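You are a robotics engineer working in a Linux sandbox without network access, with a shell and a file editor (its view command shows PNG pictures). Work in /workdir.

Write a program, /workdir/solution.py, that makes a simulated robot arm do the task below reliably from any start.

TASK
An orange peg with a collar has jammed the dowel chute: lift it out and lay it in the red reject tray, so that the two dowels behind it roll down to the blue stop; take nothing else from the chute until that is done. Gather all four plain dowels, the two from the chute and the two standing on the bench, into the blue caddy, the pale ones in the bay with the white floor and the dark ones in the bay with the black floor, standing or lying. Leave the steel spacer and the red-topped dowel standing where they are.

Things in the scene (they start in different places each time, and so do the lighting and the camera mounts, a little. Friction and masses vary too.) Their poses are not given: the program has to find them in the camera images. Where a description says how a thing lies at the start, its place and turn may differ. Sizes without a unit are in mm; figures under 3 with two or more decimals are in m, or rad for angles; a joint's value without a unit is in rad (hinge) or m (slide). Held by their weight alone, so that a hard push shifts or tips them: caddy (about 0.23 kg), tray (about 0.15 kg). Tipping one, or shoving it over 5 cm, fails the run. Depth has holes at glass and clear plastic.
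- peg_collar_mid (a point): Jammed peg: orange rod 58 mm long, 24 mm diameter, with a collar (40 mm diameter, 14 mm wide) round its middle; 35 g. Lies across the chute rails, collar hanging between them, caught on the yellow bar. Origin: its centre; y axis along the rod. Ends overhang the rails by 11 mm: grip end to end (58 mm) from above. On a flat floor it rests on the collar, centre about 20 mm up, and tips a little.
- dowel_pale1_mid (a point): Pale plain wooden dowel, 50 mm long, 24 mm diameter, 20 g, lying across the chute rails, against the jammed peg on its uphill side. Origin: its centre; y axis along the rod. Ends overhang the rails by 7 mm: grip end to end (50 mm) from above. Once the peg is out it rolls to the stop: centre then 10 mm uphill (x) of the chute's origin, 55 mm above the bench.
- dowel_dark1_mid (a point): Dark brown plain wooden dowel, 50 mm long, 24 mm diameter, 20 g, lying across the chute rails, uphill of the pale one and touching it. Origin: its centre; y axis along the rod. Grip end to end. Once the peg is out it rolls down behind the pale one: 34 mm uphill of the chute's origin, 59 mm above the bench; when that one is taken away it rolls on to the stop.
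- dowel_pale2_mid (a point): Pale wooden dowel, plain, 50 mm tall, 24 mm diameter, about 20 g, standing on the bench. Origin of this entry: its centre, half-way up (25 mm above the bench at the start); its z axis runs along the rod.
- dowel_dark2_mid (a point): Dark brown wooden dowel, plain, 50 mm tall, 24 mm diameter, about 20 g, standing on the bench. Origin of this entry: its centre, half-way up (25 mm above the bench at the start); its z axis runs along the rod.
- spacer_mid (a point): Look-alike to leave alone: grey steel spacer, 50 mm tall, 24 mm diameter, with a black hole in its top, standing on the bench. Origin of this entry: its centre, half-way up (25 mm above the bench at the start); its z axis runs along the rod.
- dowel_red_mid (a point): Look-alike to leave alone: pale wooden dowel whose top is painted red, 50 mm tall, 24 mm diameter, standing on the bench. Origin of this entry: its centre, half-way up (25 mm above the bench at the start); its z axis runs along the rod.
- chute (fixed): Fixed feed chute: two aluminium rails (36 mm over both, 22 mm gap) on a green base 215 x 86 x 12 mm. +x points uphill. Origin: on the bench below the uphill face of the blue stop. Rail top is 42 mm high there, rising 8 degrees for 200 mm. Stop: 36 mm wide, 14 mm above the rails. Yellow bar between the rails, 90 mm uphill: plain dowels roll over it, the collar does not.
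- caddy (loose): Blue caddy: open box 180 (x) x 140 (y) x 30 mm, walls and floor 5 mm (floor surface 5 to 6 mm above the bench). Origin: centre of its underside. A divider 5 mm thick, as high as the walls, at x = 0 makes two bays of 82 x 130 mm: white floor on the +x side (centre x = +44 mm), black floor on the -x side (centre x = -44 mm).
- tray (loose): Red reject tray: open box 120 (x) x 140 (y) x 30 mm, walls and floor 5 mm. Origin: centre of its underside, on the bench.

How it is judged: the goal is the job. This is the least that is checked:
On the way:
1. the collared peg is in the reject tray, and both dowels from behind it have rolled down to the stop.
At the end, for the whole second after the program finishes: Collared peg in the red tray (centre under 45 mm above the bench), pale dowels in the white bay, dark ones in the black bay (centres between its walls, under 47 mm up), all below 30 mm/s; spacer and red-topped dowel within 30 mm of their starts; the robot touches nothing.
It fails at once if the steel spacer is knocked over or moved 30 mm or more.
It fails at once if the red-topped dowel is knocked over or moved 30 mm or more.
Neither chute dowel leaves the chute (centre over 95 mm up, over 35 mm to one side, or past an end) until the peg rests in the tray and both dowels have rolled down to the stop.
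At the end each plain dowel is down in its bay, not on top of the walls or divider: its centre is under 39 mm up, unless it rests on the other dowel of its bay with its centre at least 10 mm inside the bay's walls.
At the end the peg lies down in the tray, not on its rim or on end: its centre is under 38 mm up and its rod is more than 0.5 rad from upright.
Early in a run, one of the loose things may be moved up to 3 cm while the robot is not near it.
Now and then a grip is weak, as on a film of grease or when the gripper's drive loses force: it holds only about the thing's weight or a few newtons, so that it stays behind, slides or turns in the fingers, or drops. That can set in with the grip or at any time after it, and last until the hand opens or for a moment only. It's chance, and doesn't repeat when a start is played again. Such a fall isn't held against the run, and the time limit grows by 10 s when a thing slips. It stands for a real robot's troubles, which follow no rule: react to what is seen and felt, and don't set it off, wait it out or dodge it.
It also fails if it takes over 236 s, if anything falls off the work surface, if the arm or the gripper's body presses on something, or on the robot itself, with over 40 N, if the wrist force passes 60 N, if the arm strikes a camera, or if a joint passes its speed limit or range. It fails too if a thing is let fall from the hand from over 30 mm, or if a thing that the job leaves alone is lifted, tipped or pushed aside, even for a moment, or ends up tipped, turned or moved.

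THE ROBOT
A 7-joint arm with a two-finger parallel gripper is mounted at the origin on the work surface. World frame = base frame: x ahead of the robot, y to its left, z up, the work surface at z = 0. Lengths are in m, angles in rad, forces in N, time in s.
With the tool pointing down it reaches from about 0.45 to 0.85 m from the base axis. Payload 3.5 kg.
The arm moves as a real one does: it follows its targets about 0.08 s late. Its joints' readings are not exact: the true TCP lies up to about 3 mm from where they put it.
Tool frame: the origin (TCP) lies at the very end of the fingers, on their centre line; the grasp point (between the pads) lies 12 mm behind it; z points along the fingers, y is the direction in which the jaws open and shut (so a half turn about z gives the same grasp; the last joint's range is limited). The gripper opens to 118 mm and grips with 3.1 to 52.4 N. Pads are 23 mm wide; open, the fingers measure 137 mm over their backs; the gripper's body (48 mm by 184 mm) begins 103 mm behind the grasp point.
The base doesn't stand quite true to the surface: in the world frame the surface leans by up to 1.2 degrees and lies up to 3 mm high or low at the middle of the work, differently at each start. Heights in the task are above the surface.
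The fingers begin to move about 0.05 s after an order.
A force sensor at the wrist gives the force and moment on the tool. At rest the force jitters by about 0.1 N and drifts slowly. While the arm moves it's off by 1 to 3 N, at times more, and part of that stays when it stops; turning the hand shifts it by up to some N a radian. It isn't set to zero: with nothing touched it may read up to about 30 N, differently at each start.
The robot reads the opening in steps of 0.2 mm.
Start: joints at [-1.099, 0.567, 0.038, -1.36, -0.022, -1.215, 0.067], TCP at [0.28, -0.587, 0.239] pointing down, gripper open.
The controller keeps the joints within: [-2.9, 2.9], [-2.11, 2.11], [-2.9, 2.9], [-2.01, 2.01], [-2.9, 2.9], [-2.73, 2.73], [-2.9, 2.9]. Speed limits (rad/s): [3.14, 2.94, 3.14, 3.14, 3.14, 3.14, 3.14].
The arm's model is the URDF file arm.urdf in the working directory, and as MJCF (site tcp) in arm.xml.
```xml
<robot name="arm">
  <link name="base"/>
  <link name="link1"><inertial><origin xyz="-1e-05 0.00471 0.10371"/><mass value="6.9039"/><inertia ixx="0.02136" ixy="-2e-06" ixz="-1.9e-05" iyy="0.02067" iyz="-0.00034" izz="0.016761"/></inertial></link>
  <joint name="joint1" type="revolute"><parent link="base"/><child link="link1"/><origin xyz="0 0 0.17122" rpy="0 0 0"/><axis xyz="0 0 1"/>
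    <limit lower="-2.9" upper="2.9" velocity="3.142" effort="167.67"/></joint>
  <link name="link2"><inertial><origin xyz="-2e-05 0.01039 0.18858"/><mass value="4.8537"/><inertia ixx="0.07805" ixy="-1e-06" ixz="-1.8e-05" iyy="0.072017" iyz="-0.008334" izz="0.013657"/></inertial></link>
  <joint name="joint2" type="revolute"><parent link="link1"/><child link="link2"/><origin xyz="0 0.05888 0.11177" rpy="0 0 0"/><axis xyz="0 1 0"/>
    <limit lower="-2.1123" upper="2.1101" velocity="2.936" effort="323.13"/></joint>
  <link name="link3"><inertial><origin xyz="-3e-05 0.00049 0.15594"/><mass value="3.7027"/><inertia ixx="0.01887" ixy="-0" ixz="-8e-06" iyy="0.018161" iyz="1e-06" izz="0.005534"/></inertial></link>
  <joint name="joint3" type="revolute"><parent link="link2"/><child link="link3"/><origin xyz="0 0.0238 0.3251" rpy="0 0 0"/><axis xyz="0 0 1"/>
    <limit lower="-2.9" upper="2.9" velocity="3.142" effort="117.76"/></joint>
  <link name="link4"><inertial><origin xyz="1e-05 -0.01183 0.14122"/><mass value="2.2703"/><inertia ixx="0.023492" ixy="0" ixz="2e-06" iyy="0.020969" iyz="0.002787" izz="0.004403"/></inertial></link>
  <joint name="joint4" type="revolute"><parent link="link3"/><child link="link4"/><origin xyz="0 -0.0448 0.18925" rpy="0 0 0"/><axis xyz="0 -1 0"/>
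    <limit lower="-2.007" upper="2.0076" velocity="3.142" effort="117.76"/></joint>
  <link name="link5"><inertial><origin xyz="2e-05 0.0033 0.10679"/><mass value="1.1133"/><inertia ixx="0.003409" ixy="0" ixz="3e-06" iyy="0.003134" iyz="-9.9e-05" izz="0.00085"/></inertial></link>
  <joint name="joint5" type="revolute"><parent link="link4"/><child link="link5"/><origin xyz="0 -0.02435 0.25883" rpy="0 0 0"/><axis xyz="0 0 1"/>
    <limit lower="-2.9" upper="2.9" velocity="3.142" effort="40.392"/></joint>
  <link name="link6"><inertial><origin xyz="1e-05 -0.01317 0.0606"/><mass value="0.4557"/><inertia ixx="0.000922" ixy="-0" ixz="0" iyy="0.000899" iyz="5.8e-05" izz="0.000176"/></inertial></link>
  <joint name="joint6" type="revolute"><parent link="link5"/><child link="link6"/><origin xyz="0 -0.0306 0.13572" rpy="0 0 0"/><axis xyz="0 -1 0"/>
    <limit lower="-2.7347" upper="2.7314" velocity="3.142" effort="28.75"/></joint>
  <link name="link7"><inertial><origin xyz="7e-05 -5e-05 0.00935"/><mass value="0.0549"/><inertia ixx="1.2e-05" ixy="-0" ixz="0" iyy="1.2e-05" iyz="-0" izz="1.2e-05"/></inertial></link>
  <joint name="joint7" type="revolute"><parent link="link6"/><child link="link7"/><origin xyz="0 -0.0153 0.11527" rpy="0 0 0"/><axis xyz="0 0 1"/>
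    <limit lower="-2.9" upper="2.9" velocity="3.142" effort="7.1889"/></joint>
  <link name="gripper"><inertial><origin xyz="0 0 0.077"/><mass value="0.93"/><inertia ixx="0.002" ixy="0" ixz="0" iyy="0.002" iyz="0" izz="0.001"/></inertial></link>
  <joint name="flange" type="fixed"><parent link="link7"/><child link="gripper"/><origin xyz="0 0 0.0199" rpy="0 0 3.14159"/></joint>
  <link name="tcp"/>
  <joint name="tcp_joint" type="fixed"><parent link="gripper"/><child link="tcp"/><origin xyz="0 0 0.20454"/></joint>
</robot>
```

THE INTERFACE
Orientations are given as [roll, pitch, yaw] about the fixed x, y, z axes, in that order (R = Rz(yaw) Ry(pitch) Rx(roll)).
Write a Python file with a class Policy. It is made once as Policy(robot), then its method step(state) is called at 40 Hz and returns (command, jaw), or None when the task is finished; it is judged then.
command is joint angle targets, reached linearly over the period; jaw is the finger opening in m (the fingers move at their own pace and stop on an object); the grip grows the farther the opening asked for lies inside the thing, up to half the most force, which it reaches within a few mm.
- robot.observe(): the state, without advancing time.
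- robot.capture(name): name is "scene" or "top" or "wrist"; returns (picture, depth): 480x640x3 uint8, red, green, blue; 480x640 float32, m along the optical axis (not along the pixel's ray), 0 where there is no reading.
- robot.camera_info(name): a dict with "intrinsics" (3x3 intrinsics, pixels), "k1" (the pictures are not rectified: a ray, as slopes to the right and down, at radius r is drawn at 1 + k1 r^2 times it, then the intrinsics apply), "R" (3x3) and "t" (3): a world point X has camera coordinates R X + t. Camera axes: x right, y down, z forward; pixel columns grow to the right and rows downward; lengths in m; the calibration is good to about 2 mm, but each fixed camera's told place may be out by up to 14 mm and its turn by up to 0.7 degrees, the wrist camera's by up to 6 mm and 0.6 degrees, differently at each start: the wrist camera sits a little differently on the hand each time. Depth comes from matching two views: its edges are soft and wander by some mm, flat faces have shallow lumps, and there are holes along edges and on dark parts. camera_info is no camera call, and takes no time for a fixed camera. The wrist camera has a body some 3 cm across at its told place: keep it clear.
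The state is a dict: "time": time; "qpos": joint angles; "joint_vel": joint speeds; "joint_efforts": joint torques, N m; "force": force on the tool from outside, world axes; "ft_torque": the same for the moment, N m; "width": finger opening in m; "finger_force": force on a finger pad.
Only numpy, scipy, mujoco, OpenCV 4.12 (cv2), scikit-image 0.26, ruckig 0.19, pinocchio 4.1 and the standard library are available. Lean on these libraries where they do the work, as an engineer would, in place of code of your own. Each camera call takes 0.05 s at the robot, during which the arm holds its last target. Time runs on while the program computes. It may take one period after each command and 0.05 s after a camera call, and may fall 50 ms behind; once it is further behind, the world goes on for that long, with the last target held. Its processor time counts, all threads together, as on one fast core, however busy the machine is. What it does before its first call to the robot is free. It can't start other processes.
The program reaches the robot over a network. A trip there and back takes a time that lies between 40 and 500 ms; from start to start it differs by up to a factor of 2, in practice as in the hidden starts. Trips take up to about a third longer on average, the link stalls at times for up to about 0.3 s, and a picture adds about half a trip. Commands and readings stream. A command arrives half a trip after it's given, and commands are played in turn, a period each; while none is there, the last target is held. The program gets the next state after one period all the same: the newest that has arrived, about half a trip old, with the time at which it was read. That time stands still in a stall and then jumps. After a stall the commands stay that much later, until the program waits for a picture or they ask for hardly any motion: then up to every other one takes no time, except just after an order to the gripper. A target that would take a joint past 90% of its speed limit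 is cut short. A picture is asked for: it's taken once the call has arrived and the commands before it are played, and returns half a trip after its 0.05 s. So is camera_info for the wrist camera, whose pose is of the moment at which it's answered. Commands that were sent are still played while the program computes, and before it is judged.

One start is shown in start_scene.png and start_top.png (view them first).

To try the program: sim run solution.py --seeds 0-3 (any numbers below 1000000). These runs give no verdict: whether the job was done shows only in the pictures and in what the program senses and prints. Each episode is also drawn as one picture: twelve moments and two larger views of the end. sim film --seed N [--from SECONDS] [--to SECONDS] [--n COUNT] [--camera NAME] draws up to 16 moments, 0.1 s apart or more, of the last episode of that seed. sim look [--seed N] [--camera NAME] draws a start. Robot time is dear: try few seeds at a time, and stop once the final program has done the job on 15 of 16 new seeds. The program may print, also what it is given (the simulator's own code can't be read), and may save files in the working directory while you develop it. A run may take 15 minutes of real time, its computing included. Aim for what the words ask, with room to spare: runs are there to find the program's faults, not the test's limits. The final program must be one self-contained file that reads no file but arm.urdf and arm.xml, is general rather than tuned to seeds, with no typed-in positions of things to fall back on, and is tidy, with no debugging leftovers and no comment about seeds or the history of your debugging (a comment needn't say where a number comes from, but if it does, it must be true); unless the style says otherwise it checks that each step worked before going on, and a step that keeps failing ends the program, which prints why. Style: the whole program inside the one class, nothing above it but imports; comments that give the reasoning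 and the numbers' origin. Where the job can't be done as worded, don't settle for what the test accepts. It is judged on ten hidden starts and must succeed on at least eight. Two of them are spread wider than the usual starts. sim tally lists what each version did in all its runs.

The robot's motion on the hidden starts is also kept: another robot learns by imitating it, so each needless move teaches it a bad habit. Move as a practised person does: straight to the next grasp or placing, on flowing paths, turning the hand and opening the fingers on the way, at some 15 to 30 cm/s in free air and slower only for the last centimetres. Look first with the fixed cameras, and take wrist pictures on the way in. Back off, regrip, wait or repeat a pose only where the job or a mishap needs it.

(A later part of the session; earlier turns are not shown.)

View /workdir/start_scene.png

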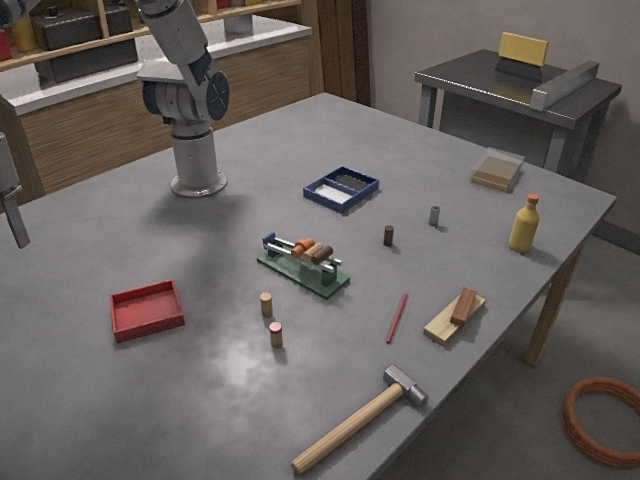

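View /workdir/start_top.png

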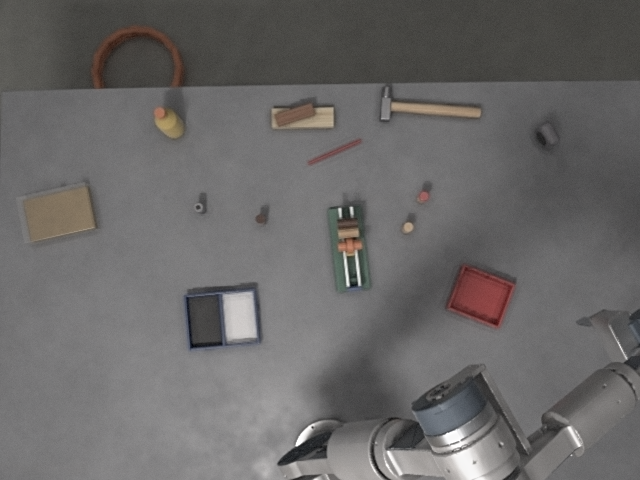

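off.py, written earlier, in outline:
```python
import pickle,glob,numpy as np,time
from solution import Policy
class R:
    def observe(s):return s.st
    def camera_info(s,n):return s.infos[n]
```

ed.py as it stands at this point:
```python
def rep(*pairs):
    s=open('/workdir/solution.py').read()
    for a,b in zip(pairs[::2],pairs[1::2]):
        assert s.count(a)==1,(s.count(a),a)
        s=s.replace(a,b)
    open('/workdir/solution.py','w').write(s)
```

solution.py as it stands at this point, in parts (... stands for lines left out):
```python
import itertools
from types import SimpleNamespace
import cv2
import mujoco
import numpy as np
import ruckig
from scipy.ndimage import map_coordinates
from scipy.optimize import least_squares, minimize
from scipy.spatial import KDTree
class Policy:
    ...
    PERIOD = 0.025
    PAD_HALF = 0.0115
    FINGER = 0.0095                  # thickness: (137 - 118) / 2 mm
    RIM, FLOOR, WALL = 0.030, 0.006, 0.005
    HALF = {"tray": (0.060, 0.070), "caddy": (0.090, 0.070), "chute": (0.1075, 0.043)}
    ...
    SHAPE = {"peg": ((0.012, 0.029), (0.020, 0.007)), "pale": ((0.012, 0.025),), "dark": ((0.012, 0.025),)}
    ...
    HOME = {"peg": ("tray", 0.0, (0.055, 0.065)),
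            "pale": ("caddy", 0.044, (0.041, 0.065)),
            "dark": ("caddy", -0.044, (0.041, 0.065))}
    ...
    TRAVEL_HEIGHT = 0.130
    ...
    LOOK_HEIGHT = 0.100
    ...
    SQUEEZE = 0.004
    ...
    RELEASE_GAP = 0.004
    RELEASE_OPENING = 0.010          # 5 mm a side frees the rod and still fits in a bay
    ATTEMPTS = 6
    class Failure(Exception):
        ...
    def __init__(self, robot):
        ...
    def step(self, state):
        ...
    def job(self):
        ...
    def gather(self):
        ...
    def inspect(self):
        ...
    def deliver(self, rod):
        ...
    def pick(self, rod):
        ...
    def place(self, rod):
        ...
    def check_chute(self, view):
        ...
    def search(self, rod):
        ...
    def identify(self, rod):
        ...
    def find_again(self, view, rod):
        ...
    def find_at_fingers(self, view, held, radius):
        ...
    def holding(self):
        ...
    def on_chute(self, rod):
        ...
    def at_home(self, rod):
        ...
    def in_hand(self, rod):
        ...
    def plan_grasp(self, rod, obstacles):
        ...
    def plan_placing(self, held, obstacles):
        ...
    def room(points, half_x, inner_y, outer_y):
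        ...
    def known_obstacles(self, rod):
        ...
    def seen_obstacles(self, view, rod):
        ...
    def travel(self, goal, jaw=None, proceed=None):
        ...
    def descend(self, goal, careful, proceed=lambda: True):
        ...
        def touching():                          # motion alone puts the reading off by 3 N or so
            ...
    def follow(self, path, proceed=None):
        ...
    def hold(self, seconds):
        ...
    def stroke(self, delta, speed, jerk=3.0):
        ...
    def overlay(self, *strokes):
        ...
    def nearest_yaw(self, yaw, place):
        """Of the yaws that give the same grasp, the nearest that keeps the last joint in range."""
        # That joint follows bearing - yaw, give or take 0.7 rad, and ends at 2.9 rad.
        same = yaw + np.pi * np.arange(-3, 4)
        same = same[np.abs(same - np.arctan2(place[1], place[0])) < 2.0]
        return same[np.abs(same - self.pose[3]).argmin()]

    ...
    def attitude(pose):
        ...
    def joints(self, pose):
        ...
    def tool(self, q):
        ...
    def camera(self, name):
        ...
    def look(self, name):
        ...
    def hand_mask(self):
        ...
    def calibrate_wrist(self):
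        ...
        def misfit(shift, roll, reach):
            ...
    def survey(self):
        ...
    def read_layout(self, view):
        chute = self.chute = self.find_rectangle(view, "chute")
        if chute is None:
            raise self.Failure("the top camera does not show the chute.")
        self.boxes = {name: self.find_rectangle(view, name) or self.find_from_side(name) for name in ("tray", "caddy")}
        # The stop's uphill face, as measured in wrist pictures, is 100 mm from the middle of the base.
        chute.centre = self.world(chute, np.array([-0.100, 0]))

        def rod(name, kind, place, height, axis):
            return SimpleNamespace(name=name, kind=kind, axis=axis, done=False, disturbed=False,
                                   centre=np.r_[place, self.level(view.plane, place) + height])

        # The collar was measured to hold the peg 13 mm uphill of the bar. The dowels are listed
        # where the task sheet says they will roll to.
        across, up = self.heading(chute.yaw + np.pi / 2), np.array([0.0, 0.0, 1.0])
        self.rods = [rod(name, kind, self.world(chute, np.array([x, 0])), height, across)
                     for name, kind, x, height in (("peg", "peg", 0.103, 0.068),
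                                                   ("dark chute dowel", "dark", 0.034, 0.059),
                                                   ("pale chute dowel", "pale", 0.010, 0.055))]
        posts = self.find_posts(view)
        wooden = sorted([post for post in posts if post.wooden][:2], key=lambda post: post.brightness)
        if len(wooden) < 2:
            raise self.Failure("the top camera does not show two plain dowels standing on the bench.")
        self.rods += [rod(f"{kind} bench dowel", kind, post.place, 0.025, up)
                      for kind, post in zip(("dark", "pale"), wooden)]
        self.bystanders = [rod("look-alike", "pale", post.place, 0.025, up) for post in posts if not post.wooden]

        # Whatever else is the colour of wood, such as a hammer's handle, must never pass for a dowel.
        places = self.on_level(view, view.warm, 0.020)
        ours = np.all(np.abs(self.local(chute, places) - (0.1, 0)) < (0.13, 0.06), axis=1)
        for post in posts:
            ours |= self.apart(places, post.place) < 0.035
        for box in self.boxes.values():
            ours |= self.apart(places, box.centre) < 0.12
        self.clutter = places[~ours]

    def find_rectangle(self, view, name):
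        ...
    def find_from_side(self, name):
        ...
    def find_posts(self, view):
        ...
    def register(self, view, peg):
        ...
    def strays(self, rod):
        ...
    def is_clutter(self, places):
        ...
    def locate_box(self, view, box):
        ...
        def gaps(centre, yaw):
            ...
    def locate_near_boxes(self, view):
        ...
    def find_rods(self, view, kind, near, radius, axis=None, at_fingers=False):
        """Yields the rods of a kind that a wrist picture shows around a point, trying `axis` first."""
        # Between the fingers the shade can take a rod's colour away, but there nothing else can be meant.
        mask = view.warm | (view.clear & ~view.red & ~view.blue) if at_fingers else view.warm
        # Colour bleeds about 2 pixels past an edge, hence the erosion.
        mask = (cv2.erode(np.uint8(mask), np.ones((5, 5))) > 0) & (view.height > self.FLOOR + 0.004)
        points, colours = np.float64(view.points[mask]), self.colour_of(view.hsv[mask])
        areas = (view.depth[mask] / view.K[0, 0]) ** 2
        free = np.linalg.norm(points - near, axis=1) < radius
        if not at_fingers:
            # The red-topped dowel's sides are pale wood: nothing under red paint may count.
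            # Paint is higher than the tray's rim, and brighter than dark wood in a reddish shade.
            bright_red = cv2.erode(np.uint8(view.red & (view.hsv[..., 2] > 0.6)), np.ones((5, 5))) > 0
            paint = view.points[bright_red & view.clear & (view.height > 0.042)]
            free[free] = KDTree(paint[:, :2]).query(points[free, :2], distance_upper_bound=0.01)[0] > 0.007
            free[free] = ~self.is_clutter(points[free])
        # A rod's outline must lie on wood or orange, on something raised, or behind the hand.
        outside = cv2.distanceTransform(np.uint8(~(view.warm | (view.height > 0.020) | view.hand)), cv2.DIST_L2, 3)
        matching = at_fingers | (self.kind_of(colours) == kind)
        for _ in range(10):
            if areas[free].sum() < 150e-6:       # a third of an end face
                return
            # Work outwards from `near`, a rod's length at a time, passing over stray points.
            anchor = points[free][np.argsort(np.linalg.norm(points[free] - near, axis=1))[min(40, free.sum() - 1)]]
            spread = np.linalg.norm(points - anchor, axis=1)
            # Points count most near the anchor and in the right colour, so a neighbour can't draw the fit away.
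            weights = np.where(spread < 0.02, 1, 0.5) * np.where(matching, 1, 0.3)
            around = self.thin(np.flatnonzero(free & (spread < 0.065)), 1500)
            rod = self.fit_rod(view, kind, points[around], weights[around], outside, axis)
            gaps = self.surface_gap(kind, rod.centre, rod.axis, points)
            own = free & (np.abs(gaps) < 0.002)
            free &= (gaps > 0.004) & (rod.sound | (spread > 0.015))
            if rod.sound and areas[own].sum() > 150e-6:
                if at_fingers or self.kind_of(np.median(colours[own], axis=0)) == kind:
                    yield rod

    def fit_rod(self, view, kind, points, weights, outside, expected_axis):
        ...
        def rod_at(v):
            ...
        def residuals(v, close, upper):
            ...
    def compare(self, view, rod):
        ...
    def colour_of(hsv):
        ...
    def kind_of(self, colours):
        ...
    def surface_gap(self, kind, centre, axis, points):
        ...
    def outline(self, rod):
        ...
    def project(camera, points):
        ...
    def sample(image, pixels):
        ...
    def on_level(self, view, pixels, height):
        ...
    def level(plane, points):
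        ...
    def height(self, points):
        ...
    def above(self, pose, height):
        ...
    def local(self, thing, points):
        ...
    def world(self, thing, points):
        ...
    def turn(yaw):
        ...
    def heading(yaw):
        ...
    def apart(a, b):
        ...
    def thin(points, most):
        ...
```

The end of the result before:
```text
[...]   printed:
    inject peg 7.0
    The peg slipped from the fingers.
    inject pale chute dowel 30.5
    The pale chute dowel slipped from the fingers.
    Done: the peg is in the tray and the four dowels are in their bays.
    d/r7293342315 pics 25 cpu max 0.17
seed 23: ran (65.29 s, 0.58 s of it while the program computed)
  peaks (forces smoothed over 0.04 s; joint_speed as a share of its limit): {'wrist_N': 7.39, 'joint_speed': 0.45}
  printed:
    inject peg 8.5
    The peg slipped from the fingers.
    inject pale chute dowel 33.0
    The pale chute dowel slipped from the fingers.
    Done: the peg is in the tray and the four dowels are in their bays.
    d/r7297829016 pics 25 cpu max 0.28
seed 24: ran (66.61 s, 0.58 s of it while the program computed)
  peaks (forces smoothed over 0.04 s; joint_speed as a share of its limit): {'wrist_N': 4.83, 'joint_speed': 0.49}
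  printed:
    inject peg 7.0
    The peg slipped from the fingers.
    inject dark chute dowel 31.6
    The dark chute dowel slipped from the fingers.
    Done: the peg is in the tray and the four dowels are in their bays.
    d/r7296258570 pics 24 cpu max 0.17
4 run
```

```bash
cd /workdir; sed -n 6,16p d/r7293366910.txt | cut -c1-140; python3 - <<'E'
import pickle,numpy as np,cv2
from off import *
d=pickle.load(open('d/r6046814630.pkl','rb'));T=d['T'];r=R();r.st=d['L'][0]['state'];p=Policy(r)
T=T[np.r_[True,np.diff(T[:,0])>.01]];P=np.array([p.tool(q)[0] for q in T[:,12:]]);t=T[:,0]
v=np.linalg.norm(np.gradient(P,t,axis=0),axis=1)
im=np.full((800,1800,3),255,'u1')
for y,c in((v,(0,0,255)),(P[:,2],(255,0,0))):cv2.polylines(im,[np.int32(np.c_[t*37,390-y*1000])],False,c)
for k in(.1,.2,.3):cv2.line(im,(0,int(390-k*1000)),(1800,int(390-k*1000)),(200,200,200))
cv2.polylines(im,[np.int32(np.c_[1000+P[:,1]*1500,780-P[:,2]*1500])],False,(0,0,0))
cv2.imwrite('a.png',im)
E
sed -n 84,300p solution.py; awk 'length>120' solution.py; wc -l solution.py
```

View /workdir/a.png

```text
9.0   box tray [-3.1  0.8] -0.9
9.0   rod peg 0.25 off [  4.7 135.3 -10.7] h 20.2 az -0.33 Q [1318.8    3.6 1479.5] chute  box [-22.1 132.3]
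9.0 grasp peg [ 458.6 -190.9   20.   -67.3] [ 0.  0. -7.] w 0.04 0.06 room 28.6
11.1   box tray [-2.9 -0.3] -0.2
11.1   rod peg 0.075 off [-2.3 -1.  -2. ] h 20.3 az -0.34 Q [1426.     0.  1472.4] chute  box [-21.7 131.7]
11.1 grasp peg [ 456.3 -191.9   18.   -69.1] [ 0.  0. -7.] w 0.04 0.06 room 14.5
12.8 place [ 443.3 -312.8   29.3  -69.1] held [-0.7  0.  -6.9] w 39.5 F 26.3
14.8   box tray [ 5.6 -2.2] 0.1
14.8   rod peg 0.06 off [-0.9  0.8  1.1] h 106.1 az -0.34 Q [1310.1    0.  1361.6] chute  box [-7.4 13.6]
14.8 place [ 448.8 -315.    30.6  -69.1] held [-0.9  0.  -7.6] w 39.3 F 26.2
16.5   rod peg 0.045 off [ 2.9 -7.5 -7.1] h 24.9 az 0.06 Q [1394.9    0.  1423.4] chute  box [4.3 6.3]
    # ------------------------------------------------------------------ the job

    def job(self):
        self.survey()
        self.calibrate_wrist()
        yield from self.deliver(self.rods[0])
        for _ in range(self.ATTEMPTS):
            yield from self.gather()
            if self.inspect():
                print("Done: the peg is in the tray and the four dowels are in their bays.")
                return
            yield from self.hold(0.3)
        raise self.Failure("the four dowels were not all seen at rest in their bays.")

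    def gather(self):
        """Delivers the dowels that are not yet home and lifts the hand clear of the caddy."""
        chute_dark, chute_pale = self.rods[1:3]
        while waiting := [rod for rod in self.rods if not rod.done]:
            # The uphill dowel goes before the one it leans on, so that nothing rolls.
            ready = [rod for rod in waiting if rod is not chute_pale or chute_dark.done]
            # Every trip ends at the caddy: take the dowel that saves most by being fetched from here.
            caddy = self.boxes["caddy"].centre
            yield from self.deliver(min(ready, key=lambda rod: self.apart(rod.centre, self.pose)
                                        - self.apart(rod.centre, caddy)))
        if self.height(self.pose[:3]) < self.LOOK_HEIGHT - 0.02:
            yield from self.travel(self.above(self.pose, self.LOOK_HEIGHT))

    def inspect(self):
        """Whether the dowels are at rest in their bays; one that was knocked out is listed to be fetched.

        A dowel that the hand hides now stands on the check made when it was let go.
        """
        view, settled = self.look("wrist"), True
        middle = self.above(np.r_[self.boxes["caddy"].centre, 0, 0], self.RIM)[:3]
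        for kind in ("pale", "dark"):
            pair = [rod for rod in self.rods if rod.kind == kind]
            for seen in itertools.islice(self.find_rods(view, kind, middle, 0.16), 2):
                rod = pair.pop(np.argmin([self.apart(rod.centre, seen.centre) for rod in pair]))
                # Pictures are at least 0.4 s apart, so a roll of 6 mm is at most half the 30 mm/s allowed.
                rolled = np.linalg.norm(np.cross(seen.centre - rod.centre, seen.axis))
                settled &= self.at_home(seen) and rolled < 0.006
                rod.centre, rod.axis, rod.done = seen.centre, seen.axis, self.at_home(seen)
        return settled

    def deliver(self, rod):
        """Brings one rod home, going after it again if it stays behind or falls."""
        for _ in range(self.ATTEMPTS):
            trouble = (yield from self.pick(rod)) or (yield from self.place(rod))
            if trouble:
                print(f"The {rod.name} {trouble}.")
                yield from self.search(rod)
            if rod.done:
                return
        raise self.Failure(f"after {self.ATTEMPTS} attempts the {rod.name} {trouble}.")

    def pick(self, rod):
        """Looks at the rod on the way in and grips it. Returns what went wrong, or None."""
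        grasp = self.plan_grasp(rod, self.known_obstacles(rod))
        # Stopping 15 mm short keeps the fingers from hiding the rod's neighbours.
        short = grasp.pose - 0.015 * np.r_[self.heading(grasp.pose[3]), 0]
        height = max(self.LOOK_HEIGHT, self.height(rod.centre) + 0.060)
        yield from self.travel(self.above(short, height), jaw=grasp.opening)
        view = self.look("wrist")
        seen = self.find_again(view, rod)
        if seen is None:
            return "is not where it was expected"
        # A rod that has fallen may be rolling yet: it must be seen twice in the same place.
        # The first two pictures are from different poses, and those differ by up to 3 mm anyway.
        for tolerance in [0.0035] + 15 * [0.0015]:
            if not rod.disturbed or self.apart(seen.centre, rod.centre) < tolerance:
                break
            rod.centre = seen.centre
            yield from self.hold(0.2)
            view = self.look("wrist")
            if (seen := self.find_again(view, rod)) is None:
                return "has rolled on"
        if not self.registered:
            self.register(view, seen)
        rod.centre, rod.axis = seen.centre, seen.axis
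        if rod.kind != "peg" and not self.chute_checked and self.on_chute(rod):
            view = yield from self.check_chute(view)

        grasp = self.plan_grasp(rod, np.vstack([self.seen_obstacles(view, rod), self.known_obstacles(rod)]))
        if grasp.room < 0:
            return "leaves no room for the fingers"
        self.jaw = grasp.opening
        if not (yield from self.descend(grasp.pose, careful=grasp.room < 0.0025)):
            return "was not reached: the fingers touched something"
        self.jaw = grasp.width - self.SQUEEZE
        deadline = self.state["time"] + 1.2      # the slowest trip, a stall and the closing itself
        while self.state["finger_force"] < 3 and self.state["time"] < deadline:
            if self.state["width"] < grasp.span + 0.002:     # at the rod: 0.2 s shows whether they stop
                deadline = min(deadline, self.state["time"] + 0.2)
            yield
        if not self.holding() or self.state["width"] > grasp.span + 0.006:
            self.jaw = grasp.opening
            yield from self.hold(0.3)
            return "was not gripped"
        return None

    def place(self, rod):
        """Carries the gripped rod to its box and lays it down. Returns what went wrong, or None."""
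        box = self.boxes[self.HOME[rod.kind][0]]
        held = self.in_hand(rod)
        contents = np.vstack([np.empty((0, 3))] + [self.outline(other) for other in self.rods if other.done])
        goal = self.plan_placing(held, contents)
        lowest = self.height(goal[:3])           # a rod can slide down in the fingers, never up
        if not (yield from self.travel(self.above(goal, self.LOOK_HEIGHT), proceed=self.holding)):
            return "slipped from the fingers"

        # The box may have been moved, its contents may have rolled, the rod may have slid or turned.
        view = self.look("wrist")
        if not self.locate_box(view, box):
            raise self.Failure(f"the {box.name} is no longer near where it was seen.")
        p, R = self.tool(self.q)
        seen = self.find_at_fingers(view, held, 0.060)
        sure = seen is not None and abs((seen.centre - p) @ R[:, 1]) < 0.008     # it must be between the pads
        if sure:
            held = self.in_hand(seen)
        rod.centre, rod.axis = p + R @ held.centre, R @ held.axis
        goal = self.plan_placing(held, np.vstack([contents, self.seen_obstacles(view, rod)]))
        goal = self.above(goal, max(self.height(goal[:3]), lowest))
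        if not (yield from self.descend(goal, careful=not sure, proceed=self.holding)):
            if not self.holding():
                return "slipped from the fingers"
            if self.pose[2] - goal[2] > 0.024:   # with the release gap, just short of a 30 mm fall
                raise self.Failure(f"the {rod.name} met something too high above the floor to be let go.")

        self.jaw = self.state["width"] + self.RELEASE_OPENING
        yield from self.hold(0.2)
        seen = self.find_at_fingers(self.look("wrist"), held, 0.045)
        if seen is None or not self.at_home(seen):
            return "was not seen to settle in its place"
        rod.centre, rod.axis, rod.done = seen.centre, seen.axis, True
        return None

    def check_chute(self, view):
        """Makes sure that both dowels are down at the stop before either is taken."""
        for _ in range(self.ATTEMPTS):
            late = []
            # Resting places from the task sheet; 12 mm allows for the error in the chute's origin.
            for rod, rest in zip(self.rods[1:3], (0.034, 0.010)):
                seen = next(filter(self.on_chute, self.find_rods(view, rod.kind, rod.centre, 0.06, rod.axis)), None)
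                if seen is not None:
                    rod.centre, rod.axis = seen.centre, seen.axis
                if seen is None or self.local(self.chute, seen.centre)[0] > rest + 0.012:
                    late.append(rod.name)
            if not late:
                self.chute_checked = True
                return view
            yield from self.hold(0.5)
            view = self.look("wrist")
        raise self.Failure(f"the {' and the '.join(late)} did not roll down to the stop.")

    def search(self, rod):
        """Finds a rod after a mishap: first under the hand, then wherever the top camera suggests."""
        rod.disturbed = True
        yield from self.travel(self.above(self.pose, self.TRAVEL_HEIGHT))
        if self.identify(rod):
            return
        # The arm may hide the rod from above; half a radian about the base uncovers it.
        for swing in (0.0, 0.5, 0.5):
            if swing:
                bearing = np.arctan2(self.pose[1], self.pose[0])
                bearing -= np.copysign(swing, bearing)
                yield from self.travel(self.above(np.r_[0.55 * self.heading(bearing), bearing], self.TRAVEL_HEIGHT))
            # In its own bay, next to its twin, the top camera would not tell it apart.
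            name, middle, _ = self.HOME[rod.kind]
            bay = [self.world(self.boxes[name], np.array([middle, 0]))] if swing else []
            for spot in self.strays(rod)[:3] + bay:
                pose = np.r_[spot, 0, self.nearest_yaw(self.pose[3], spot)]
                yield from self.travel(self.above(pose, self.TRAVEL_HEIGHT))
                if self.identify(rod):
                    return
        raise self.Failure(f"the {rod.name} is nowhere to be seen within reach.")

    def identify(self, rod):
        """Takes a wrist picture and updates the rod if it is there; its twin doesn't count."""
        view = self.look("wrist")
        self.locate_near_boxes(view)
        twins = [other for other in self.rods if other.kind == rod.kind and other is not rod]
        delivered = sum(twin.done for twin in twins)
        home = []
        for seen in self.find_rods(view, rod.kind, self.above(self.pose, 0.03)[:3], 0.25):
            if self.at_home(seen):
                home.append(seen)
            elif all(twin.done or self.apart(twin.centre, seen.centre) > 0.015 for twin in twins):
                rod.centre, rod.axis = seen.centre, seen.axis
                return True
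            if len(home) > delivered:            # it fell where it belongs
                for known, found in zip([rod] + twins, home):
                    known.centre, known.axis, known.done = found.centre, found.axis, True
                return True
        return False

    def find_again(self, view, rod):
        """The rod near its last known place: 3 cm for being moved, 1.5 cm of error, and its own size."""
        if rod.disturbed:
            self.locate_near_boxes(view)
        return next((seen for seen in self.find_rods(view, rod.kind, rod.centre, 0.075, rod.axis)
                     if not self.at_home(seen)), None)

    def find_at_fingers(self, view, held, radius):
        """The rod that is, or just was, in the hand; it can't be over 3 cm from where it was held."""
        p, R = self.tool(self.q)
        centre = p + R @ held.centre
        return next((seen for seen in self.find_rods(view, held.kind, centre, radius, R @ held.axis, at_fingers=True)
                     if np.linalg.norm(seen.centre - centre) < 0.03), None)

    def holding(self):
        return self.state["width"] > self.jaw + 0.001

    def on_chute(self, rod):
        x, y = self.local(self.chute, rod.centre)
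        return -0.01 < x < 0.2 and abs(y) < 0.035 and self.height(rod.centre) > 0.04

    def at_home(self, rod):
1006 solution.py
```

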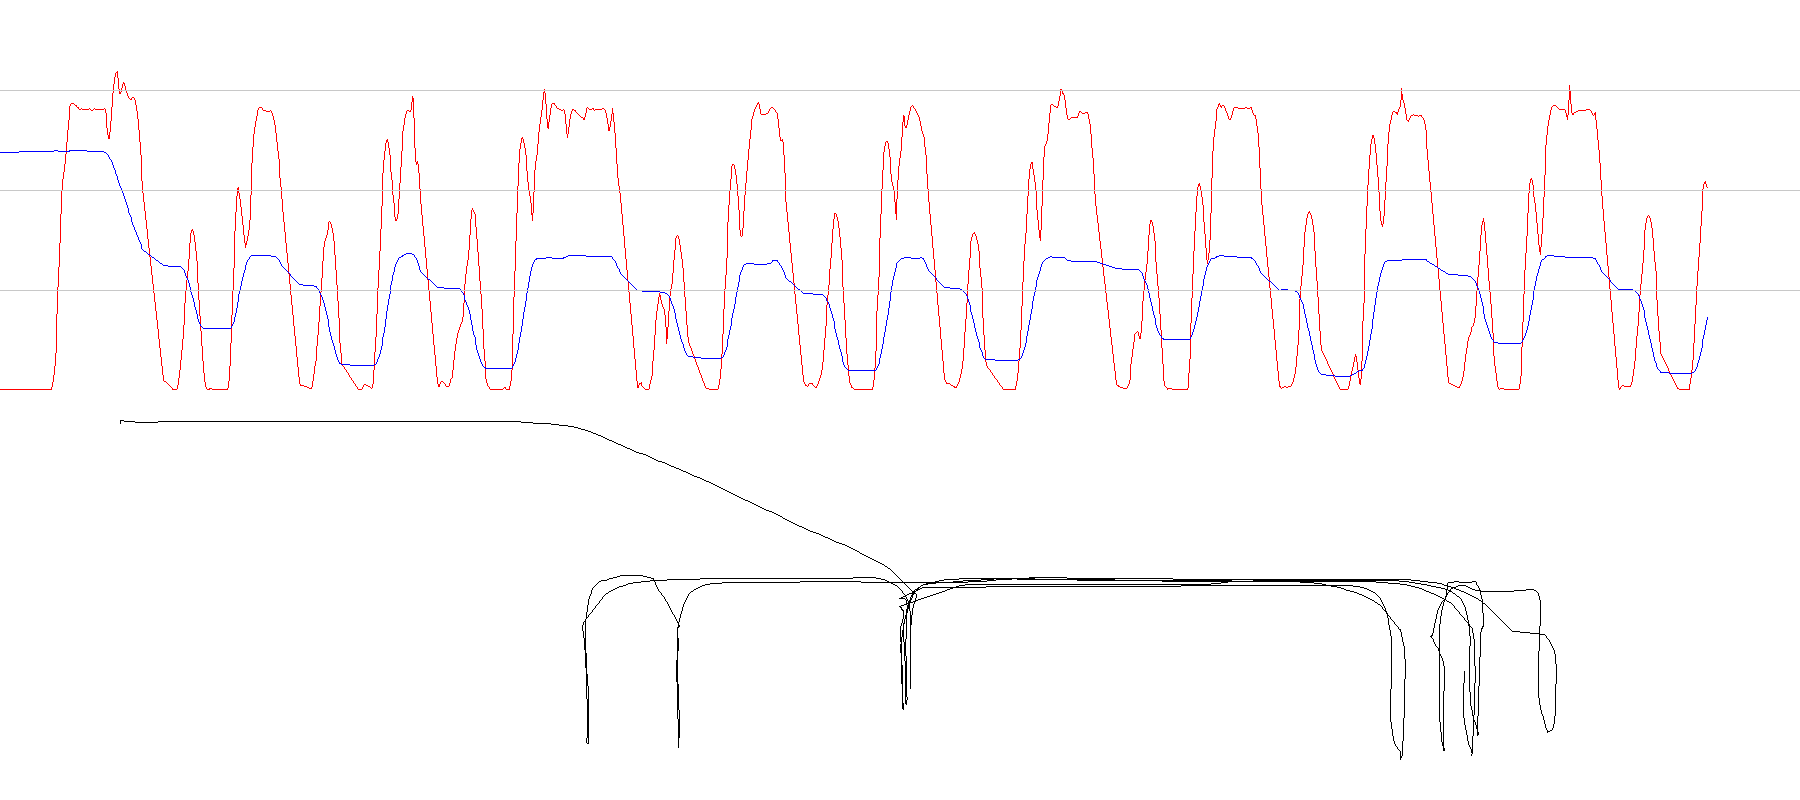

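```bash
cd /workdir; python3 - <<'E'
from ed import rep
rep('''            if rod.sound and areas[own].sum() > 150e-6:
''','''            # A look-alike whose top is out of view is known by where it stands.
            bystander = abs(rod.axis[2]) > 0.8 and any(np.linalg.norm(rod.centre - other.centre) < 0.02
                                                       for other in self.bystanders)
            if rod.sound and areas[own].sum() > 150e-6 and not bystander:
''',"# The stop's uphill face, as measured in wrist pictures, is 100 mm from the middle of the base.","# Going by where the dowels were seen to rest, the stop is 100 mm from the middle of the base.")
E
sim run solution.py --seeds 100-107
```

```text
seed 100: ran (54.26 s, 0.38 s of it while the program computed)
  peaks (forces smoothed over 0.04 s; joint_speed as a share of its limit): {'wrist_N': 3.35, 'joint_speed': 0.35}
  printed:
    Done: the peg is in the tray and the four dowels are in their bays.
seed 101: ran (48.67 s, 0.39 s of it while the program computed)
  peaks (forces smoothed over 0.04 s; joint_speed as a share of its limit): {'wrist_N': 4.58, 'joint_speed': 0.51}
  printed:
    Done: the peg is in the tray and the four dowels are in their bays.
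seed 102: ran (49.88 s, 0.41 s of it while the program computed)
  peaks (forces smoothed over 0.04 s; joint_speed as a share of its limit): {'wrist_N': 4.38, 'joint_speed': 0.3}
  printed:
    Done: the peg is in the tray and the four dowels are in their bays.
seed 103: ran (22.06 s, 0.07 s of it while the program computed)
  peaks (forces smoothed over 0.04 s; joint_speed as a share of its limit): {'wrist_N': 2.12, 'joint_speed': 0.29}
  printed:
    Stopped: the arm cannot reach [0.365 0.231 0.035].
seed 104: ran (51.08 s, 0.39 s of it while the program computed)
  peaks (forces smoothed over 0.04 s; joint_speed as a share of its limit): {'wrist_N': 4.73, 'joint_speed': 0.46}
  printed:
    Done: the peg is in the tray and the four dowels are in their bays.
seed 105: ran (52.72 s, 0.37 s of it while the program computed)
  peaks (forces smoothed over 0.04 s; joint_speed as a share of its limit): {'wrist_N': 4.24, 'joint_speed': 0.29}
  printed:
    Done: the peg is in the tray and the four dowels are in their bays.
seed 106: ran (48.76 s, 0.42 s of it while the program computed)
  peaks (forces smoothed over 0.04 s; joint_speed as a share of its limit): {'wrist_N': 2.76, 'joint_speed': 0.39}
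  printed:
    Done: the peg is in the tray and the four dowels are in their bays.
seed 107: ran (47.68 s, 0.38 s of it while the program computed)
  peaks (forces smoothed over 0.04 s; joint_speed as a share of its limit): {'wrist_N': 4.86, 'joint_speed': 0.38}
  printed:
    Done: the peg is in the tray and the four dowels are in their bays.
seed 100 drawn, picture: /workdir/pics/film_58_100.png
seed 101 drawn, picture: /workdir/pics/film_58_101.png
seed 102 drawn, picture: /workdir/pics/film_58_102.png
seed 103 drawn, picture: /workdir/pics/film_58_103.png
seed 104 drawn, picture: /workdir/pics/film_58_104.png
seed 105 drawn, picture: /workdir/pics/film_58_105.png
seed 106 drawn, picture: /workdir/pics/film_58_106.png
seed 107 drawn, picture: /workdir/pics/film_58_107.png
8 run
```

```bash
cd /workdir; cat > ik.py <<'E'
from off import *
np.set_printoptions(precision=2)
r=R();r.st=dict(qpos=np.array([-1.099,.567,.038,-1.36,-.022,-1.215,.067]),width=.118)
for rr in (.28,.32,.36,.40,.43,.45,.47,.5,.54,.6,.8,.85,.9,.97):
  o=[]
  for z in (-.005,.035,.07,.14):
    worst=np.zeros(7);e=0
    for dy in(-2,2):
      p=Policy(r)
      try:
        for g in ([.6,0,.13,dy],[rr,0,.13,dy],[rr,0,z,dy]):
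          for _ in p.follow(np.linspace(p.pose,g,40)):worst=np.maximum(worst,abs(p.q));e=max(e,np.linalg.norm(p.tool(p.q)[0]-p.pose[:3]))
      except p.Failure:e=.099
    o.append('q4 %.2f q7 %.2f e%4.1f'%(abs(p.q[3]),worst[6],e*1000))
  print(rr,' | '.join(o))
E
python3 ik.py
```

```text
0.28 q4 1.95 q7 2.86 e 0.0 | q4 1.95 q7 2.78 e 0.0 | q4 1.95 q7 2.71 e 0.0 | q4 1.92 q7 2.62 e 0.0
0.32 q4 1.95 q7 2.86 e 0.0 | q4 1.95 q7 2.78 e 0.0 | q4 1.94 q7 2.70 e 0.0 | q4 1.90 q7 2.62 e 0.0
0.36 q4 1.95 q7 2.88 e99.0 | q4 1.94 q7 2.80 e 0.0 | q4 1.93 q7 2.71 e 0.0 | q4 1.89 q7 2.62 e 0.0
0.4 q4 1.95 q7 2.88 e99.0 | q4 1.94 q7 2.84 e 0.0 | q4 1.93 q7 2.75 e 0.0 | q4 1.89 q7 2.62 e 0.0
0.43 q4 1.95 q7 2.88 e99.0 | q4 1.95 q7 2.88 e99.0 | q4 1.93 q7 2.80 e 0.0 | q4 1.89 q7 2.62 e 0.0
0.45 q4 1.92 q7 2.88 e99.0 | q4 1.91 q7 2.80 e 0.0 | q4 1.90 q7 2.70 e 0.0 | q4 1.85 q7 2.54 e 0.0
0.47 q4 1.88 q7 2.80 e 0.0 | q4 1.88 q7 2.69 e 0.0 | q4 1.86 q7 2.60 e 0.0 | q4 1.82 q7 2.46 e 0.0
0.5 q4 1.83 q7 2.63 e 0.0 | q4 1.82 q7 2.54 e 0.0 | q4 1.81 q7 2.47 e 0.0 | q4 1.77 q7 2.35 e 0.0
0.54 q4 1.77 q7 2.41 e 0.0 | q4 1.76 q7 2.34 e 0.0 | q4 1.75 q7 2.29 e 0.0 | q4 1.70 q7 2.22 e 0.0
0.6 q4 1.67 q7 2.09 e 0.0 | q4 1.66 q7 2.07 e 0.0 | q4 1.64 q7 2.06 e 0.0 | q4 1.59 q7 2.04 e 0.0
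0.8 q4 1.00 q7 2.07 e 0.0 | q4 0.99 q7 2.07 e 0.0 | q4 0.96 q7 2.07 e 0.0 | q4 0.89 q7 2.07 e 0.0
0.85 q4 0.80 q7 2.07 e 0.0 | q4 0.78 q7 2.07 e 0.0 | q4 0.76 q7 2.07 e 0.0 | q4 0.67 q7 2.07 e 0.0
0.9 q4 0.84 q7 2.07 e 0.0 | q4 0.82 q7 2.07 e 0.0 | q4 0.80 q7 2.07 e 0.0 | q4 0.72 q7 2.07 e 0.0
0.97 q4 0.88 q7 2.08 e 0.0 | q4 0.87 q7 2.08 e 0.0 | q4 0.85 q7 2.07 e 0.0 | q4 0.79 q7 2.07 e 0.0
```

```bash
cd /workdir; python3 - <<'E'
from ed import rep
rep('''        # That joint follows bearing - yaw, give or take 0.7 rad, and ends at 2.9 rad.
        same = yaw + np.pi * np.arange(-3, 4)
        same = same[np.abs(same - np.arctan2(place[1], place[0])) < 2.0]
''','''        # In the arm's model that joint is at bearing - yaw - 0.45 rad, give or take 0.55 rad as the elbow
        # swings, and it ends at 2.9 rad. The present yaw gets some slack, lest a small correction flip the hand.
        same = yaw + np.pi * np.arange(-3, 4)
        allowed = np.where(np.abs(same - self.pose[3]) < 0.3, 2.1, 1.9)
        same = same[np.abs(np.arctan2(place[1], place[0]) - same - 0.45) < allowed]
''')
E
cat > ik2.py <<'E'
from off import *
np.set_printoptions(precision=2)
r=R();r.st=dict(qpos=np.array([-1.099,.567,.038,-1.36,-.022,-1.215,.067]),width=.118,force=np.zeros(3))
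p=Policy(r);p.bench=np.zeros(3);g=np.random.default_rng(0);Q=[];rm=[]
for i in range(300):
    rr,b=(g.uniform(.45,.85),g.uniform(-.65,.65)) if i%2==0 else (g.uniform(.34,.72),g.uniform(-1.1,1.1))
    xy=rr*p.heading(b)[:2];y=p.nearest_yaw(g.uniform(0,3.14),p.heading(b+g.uniform(-.17,.17)))
    for _ in p.travel(np.r_[xy,.1,y]):Q.append(p.q)
    for _ in p.descend(np.r_[xy,0,y],False):Q.append(p.q)
Q=np.array(Q);print(Q.min(0),Q.max(0),abs(np.diff(Q,axis=0)).max(0)*40)
E
python3 ik2.py && sim run solution.py --seeds 103,200-207 | grep -v printed
```

```text
[-1.1   0.53 -0.95 -1.96 -0.04 -1.37 -2.1 ] [ 1.66  1.16  0.04 -0.71  1.16 -0.66  2.45] [1.06 0.6  1.29 1.1  1.08 0.73 1.98]
seed 103: ran (47.93 s, 0.38 s of it while the program computed)
  peaks (forces smoothed over 0.04 s; joint_speed as a share of its limit): {'wrist_N': 4.72, 'joint_speed': 0.38}
    Done: the peg is in the tray and the four dowels are in their bays.
seed 200: ran (53.08 s, 0.28 s of it while the program computed)
  peaks (forces smoothed over 0.04 s; joint_speed as a share of its limit): {'wrist_N': 5.92, 'joint_speed': 0.33}
    Done: the peg is in the tray and the four dowels are in their bays.
seed 201: ran (48.83 s, 0.38 s of it while the program computed)
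  peaks (forces smoothed over 0.04 s; joint_speed as a share of its limit): {'wrist_N': 9.34, 'joint_speed': 0.37}
    Done: the peg is in the tray and the four dowels are in their bays.
seed 202: ran (51.38 s, 0.47 s of it while the program computed)
  peaks (forces smoothed over 0.04 s; joint_speed as a share of its limit): {'wrist_N': 6.7, 'joint_speed': 0.44}
    Done: the peg is in the tray and the four dowels are in their bays.
seed 203: ran (49.01 s, 0.46 s of it while the program computed)
  peaks (forces smoothed over 0.04 s; joint_speed as a share of its limit): {'wrist_N': 4.23, 'joint_speed': 0.34}
    Done: the peg is in the tray and the four dowels are in their bays.
seed 204: ran (44.48 s, 0.47 s of it while the program computed)
  peaks (forces smoothed over 0.04 s; joint_speed as a share of its limit): {'wrist_N': 4.86, 'joint_speed': 0.54}
    Done: the peg is in the tray and the four dowels are in their bays.
seed 205: ran (53.14 s, 0.38 s of it while the program computed)
  peaks (forces smoothed over 0.04 s; joint_speed as a share of its limit): {'wrist_N': 2.7, 'joint_speed': 0.46}
    The pale chute dowel slipped from the fingers.
    Done: the peg is in the tray and the four dowels are in their bays.
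seed 206: ran (52.03 s, 0.38 s of it while the program computed)
  peaks (forces smoothed over 0.04 s; joint_speed as a share of its limit): {'wrist_N': 2.1, 'joint_speed': 0.57}
    The dark chute dowel slipped from the fingers.
    Done: the peg is in the tray and the four dowels are in their bays.
seed 207: ran (48.34 s, 0.38 s of it while the program computed)
  peaks (forces smoothed over 0.04 s; joint_speed as a share of its limit): {'wrist_N': 4.12, 'joint_speed': 0.42}
    Done: the peg is in the tray and the four dowels are in their bays.
seed 103 drawn, picture: /workdir/pics/film_67_103.png
seed 200 drawn, picture: /workdir/pics/film_67_200.png
seed 201 drawn, picture: /workdir/pics/film_67_201.png
seed 202 drawn, picture: /workdir/pics/film_67_202.png
seed 203 drawn, picture: /workdir/pics/film_67_203.png
seed 204 drawn, picture: /workdir/pics/film_67_204.png
seed 205 drawn, picture: /workdir/pics/film_67_205.png
seed 206 drawn, picture: /workdir/pics/film_67_206.png
seed 207 drawn, picture: /workdir/pics/film_67_207.png
9 run
```

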